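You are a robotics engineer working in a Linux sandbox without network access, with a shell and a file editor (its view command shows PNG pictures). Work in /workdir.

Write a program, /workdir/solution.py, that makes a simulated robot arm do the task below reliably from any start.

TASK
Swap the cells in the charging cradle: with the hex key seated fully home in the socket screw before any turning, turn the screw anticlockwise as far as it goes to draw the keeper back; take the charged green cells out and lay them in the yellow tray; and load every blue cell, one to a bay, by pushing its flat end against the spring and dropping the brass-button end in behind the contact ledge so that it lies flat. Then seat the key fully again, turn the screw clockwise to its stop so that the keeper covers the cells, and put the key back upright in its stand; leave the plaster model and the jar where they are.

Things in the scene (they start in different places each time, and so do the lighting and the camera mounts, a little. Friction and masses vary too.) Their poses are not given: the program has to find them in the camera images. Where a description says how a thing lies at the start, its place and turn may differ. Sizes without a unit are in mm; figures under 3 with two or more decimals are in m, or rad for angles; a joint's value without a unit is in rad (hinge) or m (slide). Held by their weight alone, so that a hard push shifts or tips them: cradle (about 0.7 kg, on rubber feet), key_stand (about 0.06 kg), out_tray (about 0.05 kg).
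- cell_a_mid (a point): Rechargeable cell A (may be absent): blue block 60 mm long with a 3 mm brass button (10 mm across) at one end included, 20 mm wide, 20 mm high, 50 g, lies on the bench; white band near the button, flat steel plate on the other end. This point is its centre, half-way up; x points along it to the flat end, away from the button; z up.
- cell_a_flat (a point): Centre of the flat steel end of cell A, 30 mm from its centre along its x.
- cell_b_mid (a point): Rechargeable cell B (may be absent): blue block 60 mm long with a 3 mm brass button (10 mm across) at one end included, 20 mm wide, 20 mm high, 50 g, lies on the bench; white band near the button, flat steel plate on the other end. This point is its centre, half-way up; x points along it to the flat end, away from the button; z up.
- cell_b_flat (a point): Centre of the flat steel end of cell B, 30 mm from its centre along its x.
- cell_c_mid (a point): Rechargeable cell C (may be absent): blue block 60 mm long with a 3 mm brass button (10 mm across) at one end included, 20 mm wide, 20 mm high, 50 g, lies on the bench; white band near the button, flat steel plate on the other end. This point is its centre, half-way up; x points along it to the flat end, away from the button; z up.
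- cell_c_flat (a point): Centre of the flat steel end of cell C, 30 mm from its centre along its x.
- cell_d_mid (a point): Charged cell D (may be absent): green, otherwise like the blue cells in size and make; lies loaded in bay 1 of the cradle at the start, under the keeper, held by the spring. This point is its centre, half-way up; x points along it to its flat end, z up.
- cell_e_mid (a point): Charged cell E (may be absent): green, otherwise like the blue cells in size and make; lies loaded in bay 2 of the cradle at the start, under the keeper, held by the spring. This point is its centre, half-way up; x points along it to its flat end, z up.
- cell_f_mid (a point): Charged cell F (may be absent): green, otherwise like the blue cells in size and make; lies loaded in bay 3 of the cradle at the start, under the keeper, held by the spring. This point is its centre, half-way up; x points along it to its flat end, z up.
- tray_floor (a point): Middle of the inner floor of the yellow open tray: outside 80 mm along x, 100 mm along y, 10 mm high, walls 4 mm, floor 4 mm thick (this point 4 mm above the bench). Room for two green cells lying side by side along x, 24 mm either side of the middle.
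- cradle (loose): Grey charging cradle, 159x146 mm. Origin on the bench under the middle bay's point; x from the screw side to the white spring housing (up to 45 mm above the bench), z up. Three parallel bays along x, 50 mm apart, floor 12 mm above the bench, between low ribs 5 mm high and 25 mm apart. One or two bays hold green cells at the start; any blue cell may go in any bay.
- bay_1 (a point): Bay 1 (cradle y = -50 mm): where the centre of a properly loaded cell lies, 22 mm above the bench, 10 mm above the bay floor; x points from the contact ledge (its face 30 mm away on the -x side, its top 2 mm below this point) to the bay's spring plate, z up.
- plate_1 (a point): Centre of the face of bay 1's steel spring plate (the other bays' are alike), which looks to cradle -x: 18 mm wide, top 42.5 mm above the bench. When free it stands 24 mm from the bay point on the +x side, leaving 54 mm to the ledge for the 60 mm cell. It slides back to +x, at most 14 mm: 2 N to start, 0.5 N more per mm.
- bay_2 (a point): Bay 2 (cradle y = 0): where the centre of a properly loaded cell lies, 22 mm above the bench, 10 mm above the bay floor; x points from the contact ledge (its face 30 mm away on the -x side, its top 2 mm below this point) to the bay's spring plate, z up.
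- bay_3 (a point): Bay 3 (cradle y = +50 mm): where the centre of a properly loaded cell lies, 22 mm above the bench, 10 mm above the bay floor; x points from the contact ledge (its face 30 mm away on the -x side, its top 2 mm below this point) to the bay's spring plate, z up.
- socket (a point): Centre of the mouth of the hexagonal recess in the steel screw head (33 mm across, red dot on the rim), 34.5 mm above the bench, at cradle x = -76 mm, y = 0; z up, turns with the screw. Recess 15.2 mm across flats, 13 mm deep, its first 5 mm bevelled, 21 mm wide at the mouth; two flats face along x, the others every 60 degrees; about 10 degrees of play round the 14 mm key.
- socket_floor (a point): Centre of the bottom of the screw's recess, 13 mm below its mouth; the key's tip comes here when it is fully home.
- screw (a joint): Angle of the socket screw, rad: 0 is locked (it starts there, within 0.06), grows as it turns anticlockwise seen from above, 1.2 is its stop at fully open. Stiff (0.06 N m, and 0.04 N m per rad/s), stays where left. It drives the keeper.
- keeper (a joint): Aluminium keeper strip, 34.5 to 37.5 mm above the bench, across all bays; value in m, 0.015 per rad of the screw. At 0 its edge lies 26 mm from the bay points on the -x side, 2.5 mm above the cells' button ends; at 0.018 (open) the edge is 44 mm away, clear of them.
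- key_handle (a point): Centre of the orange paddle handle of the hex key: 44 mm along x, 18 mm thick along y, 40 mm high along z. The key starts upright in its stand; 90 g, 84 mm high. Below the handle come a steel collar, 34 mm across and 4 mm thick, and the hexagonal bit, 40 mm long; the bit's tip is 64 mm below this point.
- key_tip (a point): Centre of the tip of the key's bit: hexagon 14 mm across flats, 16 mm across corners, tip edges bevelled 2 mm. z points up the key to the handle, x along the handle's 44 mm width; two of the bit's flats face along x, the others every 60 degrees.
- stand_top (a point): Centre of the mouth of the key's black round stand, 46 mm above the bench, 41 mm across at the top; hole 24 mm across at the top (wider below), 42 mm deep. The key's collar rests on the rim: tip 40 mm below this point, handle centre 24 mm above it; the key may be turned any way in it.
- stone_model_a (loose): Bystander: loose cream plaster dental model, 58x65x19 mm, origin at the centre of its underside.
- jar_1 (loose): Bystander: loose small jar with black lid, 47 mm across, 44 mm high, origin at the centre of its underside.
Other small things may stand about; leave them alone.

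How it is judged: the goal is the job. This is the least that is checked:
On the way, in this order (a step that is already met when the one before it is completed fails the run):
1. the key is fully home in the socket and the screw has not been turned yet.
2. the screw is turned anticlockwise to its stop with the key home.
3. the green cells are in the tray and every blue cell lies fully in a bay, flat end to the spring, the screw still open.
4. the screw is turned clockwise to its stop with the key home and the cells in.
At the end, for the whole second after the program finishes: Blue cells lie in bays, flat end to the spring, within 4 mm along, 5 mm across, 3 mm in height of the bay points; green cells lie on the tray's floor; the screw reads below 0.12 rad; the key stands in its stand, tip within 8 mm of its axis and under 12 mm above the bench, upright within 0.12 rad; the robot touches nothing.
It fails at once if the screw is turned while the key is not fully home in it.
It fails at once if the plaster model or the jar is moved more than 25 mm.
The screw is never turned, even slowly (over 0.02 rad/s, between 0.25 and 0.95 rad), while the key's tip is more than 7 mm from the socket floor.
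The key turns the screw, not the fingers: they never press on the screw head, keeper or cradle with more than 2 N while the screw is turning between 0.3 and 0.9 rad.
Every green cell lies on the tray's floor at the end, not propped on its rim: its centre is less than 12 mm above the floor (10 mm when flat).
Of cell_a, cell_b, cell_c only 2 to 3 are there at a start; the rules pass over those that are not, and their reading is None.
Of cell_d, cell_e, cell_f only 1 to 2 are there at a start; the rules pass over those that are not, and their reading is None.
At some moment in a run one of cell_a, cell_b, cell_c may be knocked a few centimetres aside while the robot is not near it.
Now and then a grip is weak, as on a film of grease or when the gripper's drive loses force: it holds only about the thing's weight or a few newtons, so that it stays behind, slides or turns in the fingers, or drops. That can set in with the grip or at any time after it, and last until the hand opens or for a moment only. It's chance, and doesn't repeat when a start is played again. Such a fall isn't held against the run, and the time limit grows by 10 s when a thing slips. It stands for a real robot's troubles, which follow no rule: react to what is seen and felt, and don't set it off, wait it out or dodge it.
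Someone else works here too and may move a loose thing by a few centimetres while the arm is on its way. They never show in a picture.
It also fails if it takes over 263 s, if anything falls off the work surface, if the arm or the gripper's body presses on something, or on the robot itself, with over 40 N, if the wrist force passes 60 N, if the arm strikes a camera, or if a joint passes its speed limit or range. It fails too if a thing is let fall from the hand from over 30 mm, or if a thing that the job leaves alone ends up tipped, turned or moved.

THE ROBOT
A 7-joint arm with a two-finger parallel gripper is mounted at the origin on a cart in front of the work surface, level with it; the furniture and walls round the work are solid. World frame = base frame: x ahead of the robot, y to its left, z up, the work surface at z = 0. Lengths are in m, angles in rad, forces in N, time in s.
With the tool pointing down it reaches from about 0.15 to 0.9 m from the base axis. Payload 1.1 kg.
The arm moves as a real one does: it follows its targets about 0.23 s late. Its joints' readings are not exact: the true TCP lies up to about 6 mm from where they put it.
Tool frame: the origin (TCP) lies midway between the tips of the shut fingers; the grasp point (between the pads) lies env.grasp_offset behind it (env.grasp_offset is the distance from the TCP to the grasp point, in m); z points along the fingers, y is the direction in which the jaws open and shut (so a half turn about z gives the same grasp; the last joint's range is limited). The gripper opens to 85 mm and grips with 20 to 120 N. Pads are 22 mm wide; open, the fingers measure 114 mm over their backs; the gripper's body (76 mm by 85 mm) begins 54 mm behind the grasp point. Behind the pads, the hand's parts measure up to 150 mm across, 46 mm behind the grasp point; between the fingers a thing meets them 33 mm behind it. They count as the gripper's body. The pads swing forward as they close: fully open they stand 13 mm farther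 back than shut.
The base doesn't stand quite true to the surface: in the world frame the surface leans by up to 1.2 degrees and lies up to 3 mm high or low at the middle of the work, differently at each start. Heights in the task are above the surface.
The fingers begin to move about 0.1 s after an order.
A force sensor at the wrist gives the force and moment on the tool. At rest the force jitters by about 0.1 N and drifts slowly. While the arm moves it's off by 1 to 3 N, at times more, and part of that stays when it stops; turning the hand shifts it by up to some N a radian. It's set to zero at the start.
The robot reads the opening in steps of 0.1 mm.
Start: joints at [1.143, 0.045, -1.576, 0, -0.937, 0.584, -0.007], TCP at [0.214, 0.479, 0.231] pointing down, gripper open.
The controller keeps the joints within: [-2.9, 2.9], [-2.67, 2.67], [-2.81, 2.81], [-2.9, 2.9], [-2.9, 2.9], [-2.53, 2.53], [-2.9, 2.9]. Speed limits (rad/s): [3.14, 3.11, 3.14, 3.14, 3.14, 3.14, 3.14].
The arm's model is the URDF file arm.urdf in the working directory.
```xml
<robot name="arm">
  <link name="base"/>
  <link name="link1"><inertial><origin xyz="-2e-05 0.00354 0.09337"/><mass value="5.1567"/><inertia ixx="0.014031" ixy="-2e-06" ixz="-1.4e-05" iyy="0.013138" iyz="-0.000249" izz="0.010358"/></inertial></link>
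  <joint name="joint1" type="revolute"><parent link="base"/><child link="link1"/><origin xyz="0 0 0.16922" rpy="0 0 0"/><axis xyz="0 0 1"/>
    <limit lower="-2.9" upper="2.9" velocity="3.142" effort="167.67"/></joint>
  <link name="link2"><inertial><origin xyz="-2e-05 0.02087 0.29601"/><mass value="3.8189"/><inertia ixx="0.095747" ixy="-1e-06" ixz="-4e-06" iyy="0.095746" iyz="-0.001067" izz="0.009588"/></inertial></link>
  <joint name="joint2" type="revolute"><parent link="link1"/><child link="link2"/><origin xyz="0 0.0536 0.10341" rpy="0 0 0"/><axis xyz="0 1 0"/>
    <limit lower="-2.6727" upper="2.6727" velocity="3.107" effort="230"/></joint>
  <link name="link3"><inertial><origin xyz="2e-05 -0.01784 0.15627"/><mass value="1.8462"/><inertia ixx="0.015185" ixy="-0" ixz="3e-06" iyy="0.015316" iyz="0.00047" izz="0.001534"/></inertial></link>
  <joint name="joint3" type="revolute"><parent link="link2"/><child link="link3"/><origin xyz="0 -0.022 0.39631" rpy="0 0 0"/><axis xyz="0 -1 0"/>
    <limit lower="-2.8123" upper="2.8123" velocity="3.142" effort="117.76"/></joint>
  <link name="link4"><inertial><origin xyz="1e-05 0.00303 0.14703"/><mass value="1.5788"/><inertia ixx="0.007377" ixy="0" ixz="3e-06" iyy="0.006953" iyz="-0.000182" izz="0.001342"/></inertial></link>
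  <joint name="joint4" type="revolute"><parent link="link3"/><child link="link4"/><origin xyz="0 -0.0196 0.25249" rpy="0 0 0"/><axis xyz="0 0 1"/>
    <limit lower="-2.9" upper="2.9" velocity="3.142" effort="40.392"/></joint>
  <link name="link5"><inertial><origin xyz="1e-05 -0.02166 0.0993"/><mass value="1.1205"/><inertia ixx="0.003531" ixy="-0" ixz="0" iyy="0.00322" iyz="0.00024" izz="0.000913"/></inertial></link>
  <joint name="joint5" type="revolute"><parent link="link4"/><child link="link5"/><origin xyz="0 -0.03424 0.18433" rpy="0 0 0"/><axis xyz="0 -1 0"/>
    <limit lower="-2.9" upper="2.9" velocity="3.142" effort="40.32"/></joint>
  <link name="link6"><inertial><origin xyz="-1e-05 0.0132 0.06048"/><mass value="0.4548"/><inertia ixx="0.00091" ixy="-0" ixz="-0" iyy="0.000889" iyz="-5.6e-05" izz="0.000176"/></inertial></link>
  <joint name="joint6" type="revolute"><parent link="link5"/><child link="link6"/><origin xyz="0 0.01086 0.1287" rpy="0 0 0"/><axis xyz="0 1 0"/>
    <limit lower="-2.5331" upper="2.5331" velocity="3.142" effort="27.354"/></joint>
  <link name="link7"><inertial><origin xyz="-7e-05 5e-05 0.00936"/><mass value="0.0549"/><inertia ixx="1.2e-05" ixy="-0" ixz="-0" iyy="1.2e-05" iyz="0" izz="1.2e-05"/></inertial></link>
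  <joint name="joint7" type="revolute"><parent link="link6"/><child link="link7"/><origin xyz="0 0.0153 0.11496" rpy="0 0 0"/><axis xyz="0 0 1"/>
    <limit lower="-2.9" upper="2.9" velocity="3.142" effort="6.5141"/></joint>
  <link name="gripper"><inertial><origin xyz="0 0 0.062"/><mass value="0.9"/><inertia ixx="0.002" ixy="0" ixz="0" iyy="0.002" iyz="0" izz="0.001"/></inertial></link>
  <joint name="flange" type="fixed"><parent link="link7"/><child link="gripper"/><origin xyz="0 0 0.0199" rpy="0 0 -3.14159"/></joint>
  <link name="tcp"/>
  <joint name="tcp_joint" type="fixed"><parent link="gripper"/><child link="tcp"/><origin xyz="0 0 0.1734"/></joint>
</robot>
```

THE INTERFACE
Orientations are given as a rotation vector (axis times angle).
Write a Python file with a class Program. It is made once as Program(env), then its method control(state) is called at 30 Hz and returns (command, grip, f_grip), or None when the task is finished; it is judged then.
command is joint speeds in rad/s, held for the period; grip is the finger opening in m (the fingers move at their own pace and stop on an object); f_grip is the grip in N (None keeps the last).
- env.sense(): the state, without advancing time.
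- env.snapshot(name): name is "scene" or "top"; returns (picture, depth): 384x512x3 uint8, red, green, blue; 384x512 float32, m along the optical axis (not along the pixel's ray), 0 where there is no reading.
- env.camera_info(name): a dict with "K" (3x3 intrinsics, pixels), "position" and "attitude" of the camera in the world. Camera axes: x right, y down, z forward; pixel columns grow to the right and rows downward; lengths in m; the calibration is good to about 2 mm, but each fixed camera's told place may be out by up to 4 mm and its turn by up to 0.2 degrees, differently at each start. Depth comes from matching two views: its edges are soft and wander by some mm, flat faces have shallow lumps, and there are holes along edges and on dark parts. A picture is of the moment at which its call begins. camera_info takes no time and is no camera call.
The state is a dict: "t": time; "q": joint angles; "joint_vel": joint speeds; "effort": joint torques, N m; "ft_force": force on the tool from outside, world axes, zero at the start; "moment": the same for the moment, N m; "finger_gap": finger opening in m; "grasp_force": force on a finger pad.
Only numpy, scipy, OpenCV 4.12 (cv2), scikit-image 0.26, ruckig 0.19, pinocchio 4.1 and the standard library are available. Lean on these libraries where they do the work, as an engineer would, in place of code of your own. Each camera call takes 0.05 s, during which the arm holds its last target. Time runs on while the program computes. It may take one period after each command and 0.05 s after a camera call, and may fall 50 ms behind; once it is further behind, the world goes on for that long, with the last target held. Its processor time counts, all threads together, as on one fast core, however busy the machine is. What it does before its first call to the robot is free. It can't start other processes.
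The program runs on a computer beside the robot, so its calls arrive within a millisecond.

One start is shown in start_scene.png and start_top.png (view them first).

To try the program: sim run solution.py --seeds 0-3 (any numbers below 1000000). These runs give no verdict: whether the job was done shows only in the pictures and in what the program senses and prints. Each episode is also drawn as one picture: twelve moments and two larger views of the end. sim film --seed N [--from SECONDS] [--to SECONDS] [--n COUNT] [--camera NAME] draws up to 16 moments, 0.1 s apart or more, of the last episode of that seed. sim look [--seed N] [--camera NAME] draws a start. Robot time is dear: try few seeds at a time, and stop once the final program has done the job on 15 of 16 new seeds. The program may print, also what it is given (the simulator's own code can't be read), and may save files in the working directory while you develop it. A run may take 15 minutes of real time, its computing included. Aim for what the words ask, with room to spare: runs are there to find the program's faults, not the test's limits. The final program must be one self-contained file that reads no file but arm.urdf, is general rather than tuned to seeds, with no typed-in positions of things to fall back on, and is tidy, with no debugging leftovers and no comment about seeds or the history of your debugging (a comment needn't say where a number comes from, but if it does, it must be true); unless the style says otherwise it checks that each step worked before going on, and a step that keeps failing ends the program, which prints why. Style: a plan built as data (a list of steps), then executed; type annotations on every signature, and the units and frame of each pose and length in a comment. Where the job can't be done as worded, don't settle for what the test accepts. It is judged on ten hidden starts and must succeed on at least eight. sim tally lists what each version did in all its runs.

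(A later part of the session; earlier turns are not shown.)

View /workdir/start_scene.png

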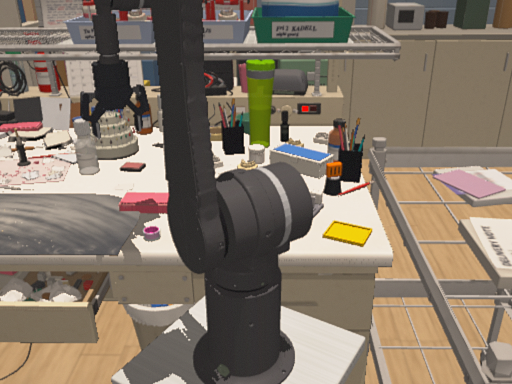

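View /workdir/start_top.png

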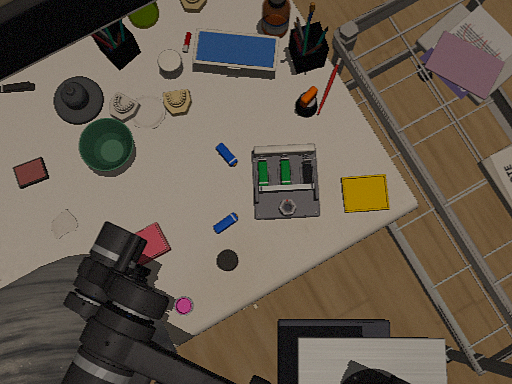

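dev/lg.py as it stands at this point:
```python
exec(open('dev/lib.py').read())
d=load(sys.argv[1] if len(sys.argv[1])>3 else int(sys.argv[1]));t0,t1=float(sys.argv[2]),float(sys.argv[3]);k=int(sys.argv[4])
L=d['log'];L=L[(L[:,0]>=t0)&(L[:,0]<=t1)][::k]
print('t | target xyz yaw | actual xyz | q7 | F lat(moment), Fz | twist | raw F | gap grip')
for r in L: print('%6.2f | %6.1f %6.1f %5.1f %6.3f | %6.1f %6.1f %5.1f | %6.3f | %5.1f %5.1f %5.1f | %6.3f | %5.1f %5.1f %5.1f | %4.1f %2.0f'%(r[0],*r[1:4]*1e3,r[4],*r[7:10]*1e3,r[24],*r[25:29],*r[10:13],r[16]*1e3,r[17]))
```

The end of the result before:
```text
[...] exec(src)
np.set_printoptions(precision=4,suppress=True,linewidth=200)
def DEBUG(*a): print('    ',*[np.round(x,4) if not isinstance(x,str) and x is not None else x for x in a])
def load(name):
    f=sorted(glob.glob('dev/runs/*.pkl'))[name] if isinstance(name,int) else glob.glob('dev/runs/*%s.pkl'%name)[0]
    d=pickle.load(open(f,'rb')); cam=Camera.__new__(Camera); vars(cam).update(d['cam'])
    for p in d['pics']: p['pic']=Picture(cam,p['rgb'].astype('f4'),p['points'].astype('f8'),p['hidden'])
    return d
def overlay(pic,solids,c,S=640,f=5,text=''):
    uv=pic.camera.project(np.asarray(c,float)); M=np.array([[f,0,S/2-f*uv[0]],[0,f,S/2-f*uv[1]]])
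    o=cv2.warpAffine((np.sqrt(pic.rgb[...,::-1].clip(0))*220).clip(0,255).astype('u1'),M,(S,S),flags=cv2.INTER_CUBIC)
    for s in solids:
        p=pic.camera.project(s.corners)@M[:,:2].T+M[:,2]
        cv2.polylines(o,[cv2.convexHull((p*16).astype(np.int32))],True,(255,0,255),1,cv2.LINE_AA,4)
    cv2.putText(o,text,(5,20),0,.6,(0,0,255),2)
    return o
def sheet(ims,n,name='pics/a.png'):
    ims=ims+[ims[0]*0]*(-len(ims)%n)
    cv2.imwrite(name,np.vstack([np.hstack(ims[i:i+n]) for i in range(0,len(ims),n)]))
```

```bash
cd /workdir && python dev/lg.py 4467 111.5 117.5 2; python dev/lg.py 4319 96 100 2
```

```text
t | target xyz yaw | actual xyz | q7 | F lat(moment), Fz | twist | raw F | gap grip
111.53 |  506.1  314.7  36.8  0.215 |  506.1  315.6  36.8 |  0.254 |  -2.3  -0.5  -0.2 | -0.017 |  -2.9  -1.1  -0.6 | 18.2 51
111.59 |  506.1  314.7  36.2  0.215 |  506.1  315.6  36.8 |  0.254 |  -2.3  -0.5  -0.3 | -0.012 |  -2.7  -0.8  -0.7 | 18.2 51
111.66 |  506.1  314.7  35.6  0.215 |  506.2  315.6  36.8 |  0.254 |  -2.4   0.2  -0.4 | -0.031 |  -2.8  -0.3  -0.8 | 18.2 51
111.72 |  506.1  314.7  35.0  0.215 |  506.2  315.5  36.8 |  0.254 |  -2.6   0.8  -0.3 | -0.039 |  -2.9   0.6  -0.6 | 18.2 51
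111.79 |  506.1  314.7  34.4  0.215 |  506.6  315.5  36.8 |  0.254 |  -2.8   0.7   0.2 | -0.031 |  -3.1   0.2  -0.2 | 18.2 51
111.86 |  506.1  314.7  33.8  0.215 |  507.0  315.5  36.7 |  0.254 |  -3.0   0.7   0.9 | -0.029 |  -3.4   1.0   0.5 | 18.2 51
111.92 |  506.1  314.7  33.2  0.215 |  507.3  315.5  36.6 |  0.254 |  -3.1   0.5   1.2 | -0.045 |  -2.8   0.1   0.8 | 18.2 51
111.99 |  506.1  314.7  32.6  0.215 |  507.6  315.6  36.6 |  0.254 |  -3.1   0.3   1.3 | -0.046 |  -3.2   0.2   0.9 | 18.2 51
112.06 |  506.1  314.7  32.0  0.215 |  507.8  315.6  36.5 |  0.254 |  -3.5   0.4   1.9 | -0.036 |  -3.6  -0.1   1.5 | 18.2 51
112.12 |  506.1  314.7  31.4  0.215 |  507.9  315.6  36.4 |  0.254 |  -3.4  -0.2   2.1 | -0.023 |  -3.6  -0.3   1.7 | 18.2 51
112.19 |  506.1  314.7  30.8  0.215 |  507.7  315.4  35.7 |  0.254 |  -3.2  -0.4   1.6 |  0.009 |  -2.5  -0.5   1.2 | 18.2 51
112.26 |  506.1  314.7  30.2  0.215 |  507.3  315.1  34.6 |  0.254 |  -3.0  -0.4   1.7 | -0.016 |  -2.2  -0.7   1.4 | 18.2 51
112.33 |  506.1  314.7  29.6  0.215 |  506.9  314.9  33.5 |  0.253 |  -2.7  -0.5   1.9 |  0.004 |  -2.1  -0.5   1.5 | 18.2 51
112.39 |  506.1  314.7  29.0  0.215 |  506.5  314.7  32.5 |  0.253 |  -2.4  -0.5   1.4 |  0.004 |  -2.1  -0.6   1.0 | 18.2 51
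112.46 |  506.1  314.7  28.4  0.215 |  506.3  314.5  31.6 |  0.253 |  -2.3  -0.4   1.2 | -0.022 |  -2.4  -0.1   0.9 | 18.2 51
112.53 |  506.1  314.7  27.8  0.215 |  506.2  314.5  30.9 |  0.253 |  -2.3  -0.5   1.0 | -0.008 |  -2.4  -0.2   0.6 | 18.2 51
112.59 |  506.1  314.7  27.2  0.215 |  506.3  314.5  30.2 |  0.253 |  -2.3  -0.5   1.7 |  0.007 |  -1.9  -0.6   1.3 | 18.2 51
112.66 |  506.1  314.7  26.6  0.215 |  506.4  314.5  29.5 |  0.253 |  -2.4  -0.5   1.1 | -0.003 |  -2.1  -0.5   0.7 | 18.2 51
112.72 |  506.1  314.7  26.0  0.215 |  506.5  314.6  28.9 |  0.253 |  -2.5  -0.5   1.4 |  0.007 |  -2.0  -0.2   1.1 | 18.2 51
112.79 |  506.1  314.7  25.4  0.215 |  506.6  314.6  28.3 |  0.253 |  -2.5  -0.5   1.4 | -0.004 |  -2.2  -0.1   1.0 | 18.2 51
112.86 |  506.1  314.7  24.8  0.215 |  506.6  314.6  27.7 |  0.253 |  -2.4  -0.5   1.9 | -0.012 |  -2.8  -0.6   1.5 | 18.2 51
112.92 |  506.1  314.7  24.8  0.215 |  506.7  314.6  27.0 |  0.253 |  -2.8  -0.6   2.2 | -0.014 |  -2.7  -0.5   1.8 | 18.2 51
112.99 |  506.1  314.7  29.0  0.215 |  506.6  314.6  26.8 |  0.253 |  -4.4  -0.7   6.4 |  0.016 |  -3.4  -0.2   6.0 | 18.2 52
113.06 |  506.1  314.7  26.9  0.215 |  506.6  314.6  26.8 |  0.253 |  -4.4  -0.7   6.7 | -0.005 |  -3.4  -0.0   6.3 | 18.2 52
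113.12 |  507.1  314.9  26.3  0.215 |  506.6  314.6  26.8 |  0.253 |  -4.4  -0.6   6.5 | -0.003 |  -3.3  -0.2   6.1 | 18.2 52
113.19 |  508.2  315.1  25.9  0.215 |  506.6  314.6  26.8 |  0.253 |  -4.3  -0.7   6.5 | -0.001 |  -3.2  -0.1   6.1 | 18.2 52
113.26 |  509.2  315.4  25.8  0.215 |  506.6  314.6  26.8 |  0.253 |  -4.4  -0.8   6.7 | -0.006 |  -3.5  -0.3   6.4 | 18.2 52
113.33 |  510.3  315.6  26.2  0.215 |  506.5  314.5  26.5 |  0.252 |  -6.6  -1.0  13.2 | -0.018 |  -4.3  -0.5  12.8 | 18.4 52
113.39 |  511.3  315.8  26.9  0.215 |  506.6  314.6  26.4 |  0.252 | -10.1  -2.8  15.9 |  0.030 |  -7.3  -2.0  15.5 | 18.4 53
113.46 |  512.4  316.0  27.4  0.215 |  506.7  314.6  26.5 |  0.252 | -11.8  -3.3  16.2 |  0.025 |  -8.2  -2.2  15.8 | 18.4 53
113.53 |  513.4  316.3  27.6  0.215 |  506.8  314.6  26.6 |  0.252 | -13.2  -2.6  15.6 |  0.010 | -10.0  -1.7  15.2 | 18.4 53
113.59 |  514.4  316.5  27.6  0.215 |  506.9  314.6  26.7 |  0.251 | -14.7  -2.2  15.1 | -0.015 | -10.9  -1.8  14.7 | 18.4 52
113.66 |  515.5  316.7  27.6  0.215 |  507.2  314.7  26.7 |  0.251 | -14.5  -3.1  14.5 |  0.007 | -11.5  -2.3  14.2 | 18.4 52
113.72 |  516.5  317.0  27.5  0.215 |  508.0  314.8  26.7 |  0.251 | -14.2  -2.9  13.7 | -0.002 | -10.9  -2.3  13.3 | 18.4 52
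113.79 |  517.6  317.2  27.3  0.215 |  508.8  315.0  26.7 |  0.251 | -14.3  -2.8  13.2 | -0.002 | -10.9  -2.0  12.8 | 18.2 52
113.86 |  518.6  317.4  27.3  0.215 |  509.6  315.2  26.8 |  0.250 | -14.8  -2.7  14.0 | -0.009 | -11.7  -2.2  13.6 | 18.2 52
113.92 |  519.7  317.6  27.4  0.215 |  510.3  315.3  26.7 |  0.250 | -15.4  -2.8  14.5 | -0.008 | -12.2  -1.8  14.1 | 18.2 52
113.99 |  520.6  317.8  27.5  0.215 |  511.0  315.5  26.8 |  0.250 | -16.0  -2.8  14.8 |  0.004 | -12.8  -2.3  14.4 | 18.2 52
114.06 |  521.4  318.0  27.6  0.215 |  511.7  315.6  26.8 |  0.249 | -16.7  -3.0  15.3 | -0.011 | -13.0  -2.2  14.9 | 18.2 52
114.12 |  522.1  318.2  27.6  0.215 |  512.5  315.8  26.8 |  0.249 | -16.6  -3.0  15.0 |  0.001 | -13.2  -2.0  14.6 | 18.2 52
114.19 |  522.5  318.3  27.6  0.215 |  513.2  315.9  26.8 |  0.249 | -16.8  -2.9  14.6 | -0.008 | -13.7  -2.3  14.3 | 18.2 52
114.26 |  522.8  318.3  27.5  0.215 |  513.8  316.1  26.8 |  0.249 | -17.3  -3.1  14.9 | -0.015 | -13.8  -2.0  14.5 | 18.2 52
114.33 |  523.0  318.4  27.2  0.215 |  514.3  316.2  26.8 |  0.248 | -17.7  -3.3  15.4 | -0.008 | -13.8  -2.4  15.0 | 18.2 52
114.39 |  523.2  318.4  26.9  0.215 |  514.5  316.2  26.8 |  0.248 | -16.3  -3.4  14.3 |  0.003 | -12.9  -2.5  13.9 | 18.2 52
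114.46 |  523.3  318.4  27.0  0.215 |  514.5  316.3  26.7 |  0.248 | -20.9  -5.5  19.9 |  0.047 | -16.0  -4.2  19.5 | 18.4 53
114.53 |  523.5  318.5  27.4  0.215 |  514.5  316.3  26.5 |  0.249 | -23.4  -6.0  22.9 |  0.059 | -18.0  -4.6  22.5 | 18.4 53
114.59 |  523.7  318.5  27.5  0.215 |  514.6  316.3  26.3 |  0.250 | -23.4  -4.4  22.3 |  0.018 | -18.8  -3.2  21.9 | 18.4 53
114.66 |  523.8  318.5  27.2  0.215 |  514.9  316.4  26.2 |  0.252 | -23.6  -4.1  20.7 |  0.011 | -18.6  -3.2  20.3 | 18.4 53
114.72 |  523.9  318.6  26.9  0.215 |  514.9  316.4  26.0 |  0.254 | -24.0  -3.6  20.8 |  0.009 | -19.8  -2.8  20.4 | 18.4 53
114.79 |  524.1  318.6  26.6  0.215 |  514.8  316.3  25.8 |  0.257 | -23.5  -3.2  19.8 | -0.001 | -19.4  -1.8  19.4 | 18.4 53
114.86 |  524.3  318.7  26.2  0.215 |  514.5  316.3  25.6 |  0.259 | -22.2  -2.2  19.8 | -0.010 | -18.6  -1.6  19.4 | 18.4 53
114.92 |  524.6  318.7  25.9  0.215 |  514.3  316.2  25.4 |  0.261 | -22.7  -2.2  20.0 | -0.015 | -18.3  -1.7  19.6 | 18.4 53
114.99 |  525.0  318.8  25.7  0.215 |  514.2  316.2  25.2 |  0.264 | -23.6  -2.2  21.3 |  0.007 | -19.6  -1.4  20.9 | 18.4 53
115.06 |  525.3  318.9  25.7  0.215 |  514.0  316.1  24.9 |  0.267 | -24.7  -2.3  22.6 | -0.024 | -19.9  -2.1  22.2 | 18.4 53
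115.12 |  525.7  319.0  26.0  0.215 |  513.8  316.1  24.7 |  0.270 | -25.5  -2.4  23.7 |  0.014 | -21.2  -1.7  23.3 | 18.4 53
115.19 |  526.1  319.1  26.1  0.215 |  513.7  316.1  24.6 |  0.272 | -25.7  -2.3  23.2 |  0.008 | -22.0  -1.9  22.8 | 18.4 53
115.26 |  526.6  319.2  26.1  0.215 |  513.6  316.1  24.5 |  0.273 | -26.1  -2.3  22.9 |  0.012 | -22.1  -2.3  22.5 | 18.4 53
115.33 |  527.0  319.2  26.1  0.215 |  513.8  316.0  24.4 |  0.274 | -26.4  -2.6  23.3 |  0.012 | -22.0  -2.1  22.9 | 18.4 53
115.39 |  527.4  319.3  26.2  0.215 |  513.8  316.0  24.4 |  0.275 | -27.2  -2.6  24.0 |  0.019 | -22.6  -2.3  23.6 | 18.4 53
115.46 |  527.8  319.4  26.2  0.215 |  514.1  316.1  24.3 |  0.275 | -26.0  -3.2  24.0 |  0.010 | -21.8  -2.0  23.6 | 18.4 53
115.53 |  528.1  319.5  25.8  0.215 |  514.9  316.2  24.3 |  0.275 | -26.9  -2.5  23.2 |  0.021 | -23.1  -1.8  22.8 | 18.4 53
115.59 |  528.3  319.5  25.6  0.215 |  515.2  316.3  24.2 |  0.276 | -28.2  -2.7  25.2 |  0.025 | -24.0  -2.6  24.8 | 18.4 54
115.66 |  528.5  319.6  25.5  0.215 |  515.1  316.3  24.1 |  0.277 | -29.4  -2.9  27.0 |  0.016 | -25.1  -2.3  26.6 | 18.4 54
115.72 |  528.8  319.6  25.3  0.215 |  515.0  316.2  24.0 |  0.279 | -30.3  -3.0  27.5 |  0.019 | -25.8  -2.5  27.2 | 18.4 54
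115.79 |  529.1  319.7  25.1  0.215 |  515.1  316.2  23.8 |  0.282 | -30.5  -3.6  28.6 |  0.031 | -25.9  -3.0  28.2 | 18.4 54
115.86 |  529.3  319.7  25.0  0.215 |  515.9  316.3  23.6 |  0.285 | -28.4  -2.7  27.0 |  0.042 | -24.4  -2.1  26.6 | 18.4 54
115.92 |  529.3  319.7  25.0  0.215 |  516.0  316.3  23.4 |  0.289 | -29.9  -2.9  28.6 |  0.048 | -26.3  -2.3  28.2 | 18.4 54
115.99 |  529.4  319.8  25.0  0.215 |  515.9  316.3  23.2 |  0.292 | -30.2  -2.7  28.3 |  0.057 | -26.7  -2.6  28.0 | 18.4 54
116.06 |  529.4  319.8  25.0  0.215 |  515.8  316.3  23.1 |  0.294 | -30.4  -2.8  29.4 |  0.057 | -27.4  -2.4  29.0 | 18.4 54
116.12 |  528.9  319.7  24.9  0.215 |  516.5  316.4  23.0 |  0.295 | -28.5  -3.0  27.6 |  0.056 | -25.7  -2.8  27.2 | 18.4 54
116.19 |  526.9  319.2  24.6  0.215 |  516.8  316.4  23.0 |  0.296 | -29.0  -3.0  28.4 |  0.056 | -26.4  -2.7  28.0 | 18.4 54
116.26 |  523.5  318.5  24.1  0.215 |  516.7  316.4  22.9 |  0.296 | -28.9  -3.1  28.9 |  0.092 | -26.0  -2.6  28.5 | 18.4 54
116.33 |  519.7  317.6  23.4  0.215 |  516.7  316.4  22.9 |  0.297 | -27.4  -3.2  29.0 |  0.062 | -25.1  -2.6  28.6 | 18.4 54
116.39 |  516.4  316.9  22.9  0.215 |  516.6  316.4  22.8 |  0.298 | -24.2  -3.2  27.7 |  0.058 | -22.5  -2.9  27.3 | 18.4 54
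116.46 |  514.5  316.5  22.6  0.215 |  516.5  316.4  22.7 |  0.299 | -19.7  -3.2  25.2 |  0.063 | -18.7  -2.9  24.8 | 18.4 54
116.53 |  514.0  316.4  22.5  0.215 |  516.3  316.4  22.7 |  0.301 | -14.8  -3.0  22.6 |  0.051 | -13.9  -3.1  22.2 | 18.4 54
116.59 |  514.0  316.4  22.5  0.215 |  516.3  316.4  22.7 |  0.302 | -10.6  -2.8  20.0 |  0.051 |  -9.9  -2.3  19.6 | 18.4 53
116.66 |  514.0  316.4  22.5  0.215 |  516.2  316.4  22.7 |  0.303 |  -7.9  -2.5  18.0 |  0.056 |  -7.1  -1.9  17.6 | 18.4 53
116.72 |  514.0  316.4  22.5  0.215 |  516.2  316.4  22.7 |  0.303 |  -6.4  -2.3  17.7 |  0.054 |  -5.5  -1.8  17.3 | 18.4 53
116.79 |  514.0  316.4  22.5  0.215 |  516.2  316.4  22.7 |  0.304 |  -5.6  -2.3  17.3 |  0.065 |  -4.5  -1.5  16.9 | 18.4 53
116.86 |  514.0  316.4  22.5  0.215 |  516.8  316.6  21.7 |  0.304 |  -0.9  -0.1   0.7 | -0.002 |  -0.2   0.5   0.3 | 26.7  0
116.92 |  514.0  316.4  22.5  0.215 |  515.9  316.1  20.8 |  0.305 |  -1.1  -0.3  -0.1 | -0.002 |  -0.4   0.1  -0.5 | 29.9  0
116.99 |  514.0  316.4  22.5  0.215 |  515.3  315.9  20.4 |  0.305 |  -1.2  -0.3   0.1 |  0.013 |  -0.6   0.1  -0.3 | 29.9  0
117.06 |  514.0  316.4  22.8  0.215 |  515.2  316.1  20.7 |  0.306 |  -1.1  -0.2   0.9 | -0.001 |  -0.4   0.1   0.6 | 29.9  0
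117.12 |  514.0  316.4  24.6  0.215 |  515.2  316.5  21.3 |  0.306 |  -1.1  -0.2   0.4 | -0.007 |  -0.7   0.4  -0.0 | 29.9  0
117.19 |  514.0  316.4  27.9  0.215 |  515.4  316.8  22.1 |  0.306 |  -1.2  -0.2  -0.1 | -0.001 |  -0.8   0.4  -0.5 | 29.9  0
117.26 |  514.0  316.4  31.0  0.215 |  515.6  317.1  23.0 |  0.306 |  -1.1  -0.2   0.4 | -0.004 |  -0.8  -0.0   0.0 | 29.9  0
117.33 |  514.0  316.4  32.4  0.215 |  515.8  317.4  24.5 |  0.306 |  -1.1  -0.1   0.2 |  0.006 |   0.1   0.8  -0.2 | 29.9  0
117.39 |  514.0  316.4  32.5  0.215 |  514.8  316.8  26.3 |  0.306 |  -1.2  -0.2   0.3 |  0.015 |  -0.6   0.8  -0.1 | 29.9  0
117.46 |  514.0  316.4  33.1  0.215 |  513.9  316.3  28.0 |  0.306 |  -1.2  -0.2  -0.1 |  0.005 |  -1.5   0.6  -0.5 | 29.9  0
t | target xyz yaw | actual xyz | q7 | F lat(moment), Fz | twist | raw F | gap grip
 96.02 |  499.1  192.7  28.9 -0.179 |  500.4  193.3  33.7 |  0.412 |  -2.8   0.6   1.5 |  0.009 |  -1.9  -0.8   0.5 | 18.4 51
 96.08 |  499.1  192.7  28.3 -0.179 |  500.3  193.2  33.0 |  0.412 |  -2.9   0.5   1.3 | -0.003 |  -1.8  -0.7   0.3 | 18.4 51
 96.15 |  499.1  192.7  27.7 -0.179 |  500.2  193.1  31.9 |  0.412 |  -2.7   0.5   1.2 | -0.001 |  -1.8  -0.7   0.2 | 18.4 51
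 96.22 |  499.1  192.7  27.1 -0.179 |  500.0  193.0  30.9 |  0.412 |  -2.6   0.5   1.2 | -0.007 |  -0.9  -1.3   0.2 | 18.4 51
 96.28 |  499.1  192.7  26.5 -0.179 |  499.9  193.0  29.9 |  0.412 |  -2.6   0.5   0.9 |  0.009 |  -1.0  -1.2  -0.1 | 18.4 51
 96.35 |  499.1  192.7  25.9 -0.179 |  499.8  192.9  29.1 |  0.412 |  -2.5   0.5   1.0 | -0.009 |  -1.1  -1.3   0.0 | 18.4 51
 96.42 |  499.1  192.7  25.3 -0.179 |  499.8  192.9  28.3 |  0.412 |  -2.6   0.4   0.9 | -0.001 |  -1.2  -0.5  -0.1 | 18.4 51
 96.48 |  499.1  192.7  24.7 -0.179 |  499.7  192.9  27.7 |  0.412 |  -3.6   0.9   4.0 | -0.003 |  -2.1  -0.4   3.0 | 18.4 52
 96.55 |  499.1  192.7  30.5 -0.179 |  499.7  192.9  27.5 |  0.412 |  -5.1   1.5   8.3 | -0.018 |  -2.9  -0.2   7.3 | 18.4 52
 96.62 |  499.1  192.7  27.6 -0.179 |  499.7  192.9  27.5 |  0.412 |  -5.3   1.5   8.9 | -0.012 |  -2.9   0.1   7.9 | 18.4 52
 96.68 |  500.2  192.5  27.2 -0.179 |  499.7  192.9  27.5 |  0.412 |  -5.2   1.6   8.8 | -0.001 |  -3.0   0.1   7.8 | 18.4 52
 96.75 |  501.2  192.3  27.1 -0.179 |  499.7  192.8  27.5 |  0.412 |  -5.2   1.7   9.3 |  0.003 |  -3.1   0.2   8.3 | 18.4 52
 96.82 |  502.3  192.1  27.0 -0.179 |  499.7  192.9  27.5 |  0.412 |  -5.2   1.6   9.2 | -0.019 |  -3.0  -0.0   8.2 | 18.4 52
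 96.88 |  503.3  192.0  27.0 -0.179 |  499.7  192.8  27.4 |  0.411 |  -6.1   2.8  10.2 | -0.030 |  -3.4   1.2   9.2 | 18.4 52
 96.95 |  504.4  191.8  27.5 -0.179 |  499.7  192.8  27.2 |  0.411 |  -9.9   3.7  15.5 | -0.020 |  -6.2   1.7  14.4 | 18.4 53
 97.02 |  505.4  191.6  28.0 -0.179 |  499.7  192.8  27.3 |  0.410 | -11.6   4.2  16.0 | -0.021 |  -7.6   1.9  15.0 | 18.4 53
 97.08 |  506.5  191.4  28.3 -0.179 |  499.9  192.7  27.3 |  0.410 | -13.6   4.7  16.4 | -0.040 |  -9.1   2.2  15.4 | 18.4 53
 97.15 |  507.5  191.2  28.4 -0.179 |  500.1  192.6  27.4 |  0.409 | -14.1   4.4  15.6 | -0.028 |  -8.9   2.1  14.6 | 18.4 53
 97.22 |  508.6  191.0  28.3 -0.179 |  500.8  192.4  27.5 |  0.409 | -13.7   3.8  14.3 | -0.012 |  -9.1   1.4  13.3 | 18.4 53
 97.28 |  509.6  190.8  28.2 -0.179 |  501.6  192.2  27.5 |  0.408 | -13.3   3.9  13.7 | -0.021 |  -8.3   1.5  12.6 | 18.4 53
 97.35 |  510.7  190.6  28.1 -0.179 |  502.4  192.1  27.5 |  0.407 | -13.7   4.3  13.4 | -0.011 |  -9.1   2.4  12.4 | 18.4 53
 97.42 |  511.7  190.4  28.0 -0.179 |  503.2  191.9  27.5 |  0.407 | -13.9   4.6  13.5 | -0.011 |  -9.2   2.8  12.5 | 18.4 53
 97.48 |  512.7  190.3  28.1 -0.179 |  503.9  191.8  27.5 |  0.406 | -14.8   5.0  14.4 | -0.022 | -10.5   3.3  13.4 | 18.4 53
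 97.55 |  513.5  190.1  28.1 -0.179 |  504.6  191.7  27.5 |  0.406 | -15.0   5.2  14.6 | -0.032 | -10.0   3.2  13.6 | 18.4 53
 97.62 |  514.2  190.0  28.2 -0.179 |  505.3  191.5  27.5 |  0.405 | -15.8   5.2  14.9 | -0.020 | -11.1   3.2  13.9 | 18.4 53
 97.68 |  514.7  189.9  28.2 -0.179 |  506.0  191.4  27.5 |  0.405 | -15.9   5.4  14.8 | -0.027 | -10.6   3.3  13.8 | 18.4 53
 97.75 |  515.1  189.8  28.1 -0.179 |  506.7  191.3  27.5 |  0.404 | -16.2   5.6  14.8 | -0.038 | -11.5   3.4  13.8 | 18.4 53
 97.82 |  515.3  189.8  27.8 -0.179 |  507.2  191.2  27.5 |  0.404 | -16.4   5.4  14.4 | -0.039 | -11.3   3.3  13.4 | 18.4 53
 97.88 |  515.6  189.7  27.5 -0.179 |  507.4  191.2  27.5 |  0.404 | -16.6   5.0  14.7 | -0.010 | -11.7   3.1  13.7 | 18.4 53
 97.95 |  515.8  189.7  27.3 -0.179 |  507.6  191.2  27.5 |  0.404 | -18.3   4.1  16.1 |  0.004 | -12.8   2.2  15.1 | 18.4 53
 98.02 |  516.0  189.7  27.5 -0.179 |  508.0  191.2  27.2 |  0.407 | -21.1   6.2  20.1 |  0.002 | -14.8   3.8  19.1 | 18.4 53
 98.08 |  516.2  189.6  27.5 -0.179 |  507.9  191.2  27.1 |  0.410 | -20.2   7.5  19.5 | -0.046 | -13.6   5.1  18.5 | 18.4 53
 98.15 |  516.4  189.6  27.2 -0.179 |  507.8  191.2  26.9 |  0.414 | -20.2   8.3  18.6 | -0.050 | -13.8   5.4  17.5 | 18.4 53
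 98.22 |  516.6  189.6  26.8 -0.179 |  508.2  191.0  26.7 |  0.418 | -18.3   6.6  17.8 | -0.032 | -12.7   4.3  16.7 | 18.4 53
 98.28 |  516.6  189.6  26.3 -0.179 |  509.1  190.5  26.4 |  0.423 | -17.4   6.0  17.2 | -0.013 | -12.6   4.2  16.2 | 18.4 53
 98.35 |  516.5  189.6  26.0 -0.179 |  509.6  190.3  26.1 |  0.427 | -17.5   6.1  18.1 |  0.002 | -12.7   4.0  17.1 | 18.4 53
 98.42 |  516.4  189.6  25.8 -0.179 |  509.5  190.3  25.8 |  0.432 | -18.3   6.4  18.8 | -0.001 | -13.7   3.6  17.7 | 18.4 53
 98.48 |  516.3  189.6  25.6 -0.179 |  509.4  190.4  25.5 |  0.438 | -19.0   6.6  19.4 | -0.004 | -14.3   3.8  18.4 | 18.4 53
 98.55 |  516.4  189.6  25.4 -0.179 |  509.2  190.4  25.3 |  0.443 | -19.5   7.0  20.5 | -0.005 | -14.1   5.0  19.5 | 18.4 53
 98.62 |  516.5  189.6  25.3 -0.179 |  509.0  190.4  25.0 |  0.449 | -20.0   7.2  21.4 |  0.004 | -14.6   4.9  20.4 | 18.4 54
 98.68 |  516.7  189.5  25.1 -0.179 |  508.8  190.5  24.7 |  0.455 | -20.4   7.5  21.7 |  0.034 | -16.6   4.7  20.6 | 18.4 54
 98.75 |  516.9  189.5  24.9 -0.179 |  508.8  190.4  24.5 |  0.462 | -20.9   7.7  21.9 |  0.023 | -16.8   5.2  20.9 | 18.4 54
 98.82 |  517.2  189.4  24.6 -0.179 |  509.1  190.3  24.2 |  0.468 | -19.5   6.7  21.6 |  0.043 | -15.7   4.3  20.6 | 18.4 54
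 98.88 |  517.3  189.4  24.3 -0.179 |  509.4  190.2  23.9 |  0.475 | -19.3   6.4  21.5 |  0.036 | -16.1   4.4  20.4 | 18.4 54
 98.95 |  517.4  189.4  24.2 -0.179 |  509.7  190.1  23.6 |  0.482 | -19.8   6.4  22.4 |  0.037 | -17.0   4.3  21.4 | 18.4 54
 99.02 |  517.4  189.4  24.3 -0.179 |  509.8  190.0  23.4 |  0.489 | -20.6   7.4  23.8 |  0.057 | -17.3   5.5  22.8 | 18.4 54
 99.08 |  517.5  189.4  24.4 -0.179 |  509.7  190.0  23.2 |  0.495 | -19.5   6.6  23.3 |  0.035 | -17.2   4.5  22.3 | 18.4 54
 99.15 |  517.5  189.4  24.4 -0.179 |  510.0  189.9  23.1 |  0.499 | -19.3   6.4  22.2 |  0.038 | -16.5   4.2  21.2 | 18.4 54
 99.22 |  516.9  189.5  24.3 -0.179 |  511.0  189.7  23.0 |  0.502 | -16.5   4.7  19.6 |  0.024 | -14.1   2.3  18.6 | 18.4 54
 99.28 |  515.1  189.8  24.0 -0.179 |  511.8  189.4  22.9 |  0.504 | -16.2   4.7  19.2 |  0.018 | -13.7   2.0  18.2 | 18.4 54
 99.35 |  512.3  190.3  23.5 -0.179 |  511.8  189.4  22.9 |  0.505 | -16.0   4.3  19.6 |  0.005 | -13.6   2.0  18.6 | 18.4 54
 99.42 |  509.7  190.8  23.0 -0.179 |  511.7  189.5  22.8 |  0.506 | -14.5   3.2  19.9 | -0.004 | -11.9   1.4  18.8 | 18.4 54
 99.48 |  508.2  191.1  22.8 -0.179 |  511.7  189.5  22.8 |  0.508 | -11.9   1.4  18.9 |  0.003 |  -9.7  -0.3  17.9 | 18.4 54
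 99.55 |  507.8  191.1  22.7 -0.179 |  511.6  189.6  22.8 |  0.510 |  -8.5  -0.5  17.4 | -0.012 |  -6.4  -2.2  16.4 | 18.4 53
 99.62 |  507.8  191.1  22.7 -0.179 |  511.6  189.6  22.8 |  0.512 |  -5.5  -2.3  16.5 | -0.028 |  -3.9  -3.7  15.5 | 18.4 53
 99.68 |  507.8  191.1  22.7 -0.179 |  511.6  189.6  22.8 |  0.513 |  -3.3  -3.3  14.7 | -0.031 |  -1.8  -4.2  13.7 | 18.4 53
 99.75 |  507.8  191.1  22.7 -0.179 |  511.6  189.6  22.8 |  0.514 |  -2.1  -3.9  14.2 | -0.025 |  -0.2  -4.9  13.2 | 18.4 53
 99.82 |  507.8  191.1  22.7 -0.179 |  511.6  189.6  22.8 |  0.514 |  -1.5  -4.1  14.0 | -0.033 |   0.2  -5.0  13.0 | 18.4 53
 99.88 |  507.8  191.1  22.7 -0.179 |  510.7  189.7  21.8 |  0.514 |  -0.9   0.2   1.2 | -0.010 |   1.6  -0.9   0.2 | 26.7  0
 99.95 |  507.8  191.1  22.7 -0.179 |  509.6  189.7  21.1 |  0.515 |  -1.1   0.1   0.9 | -0.002 |   1.0  -1.3  -0.1 | 29.9  0
```

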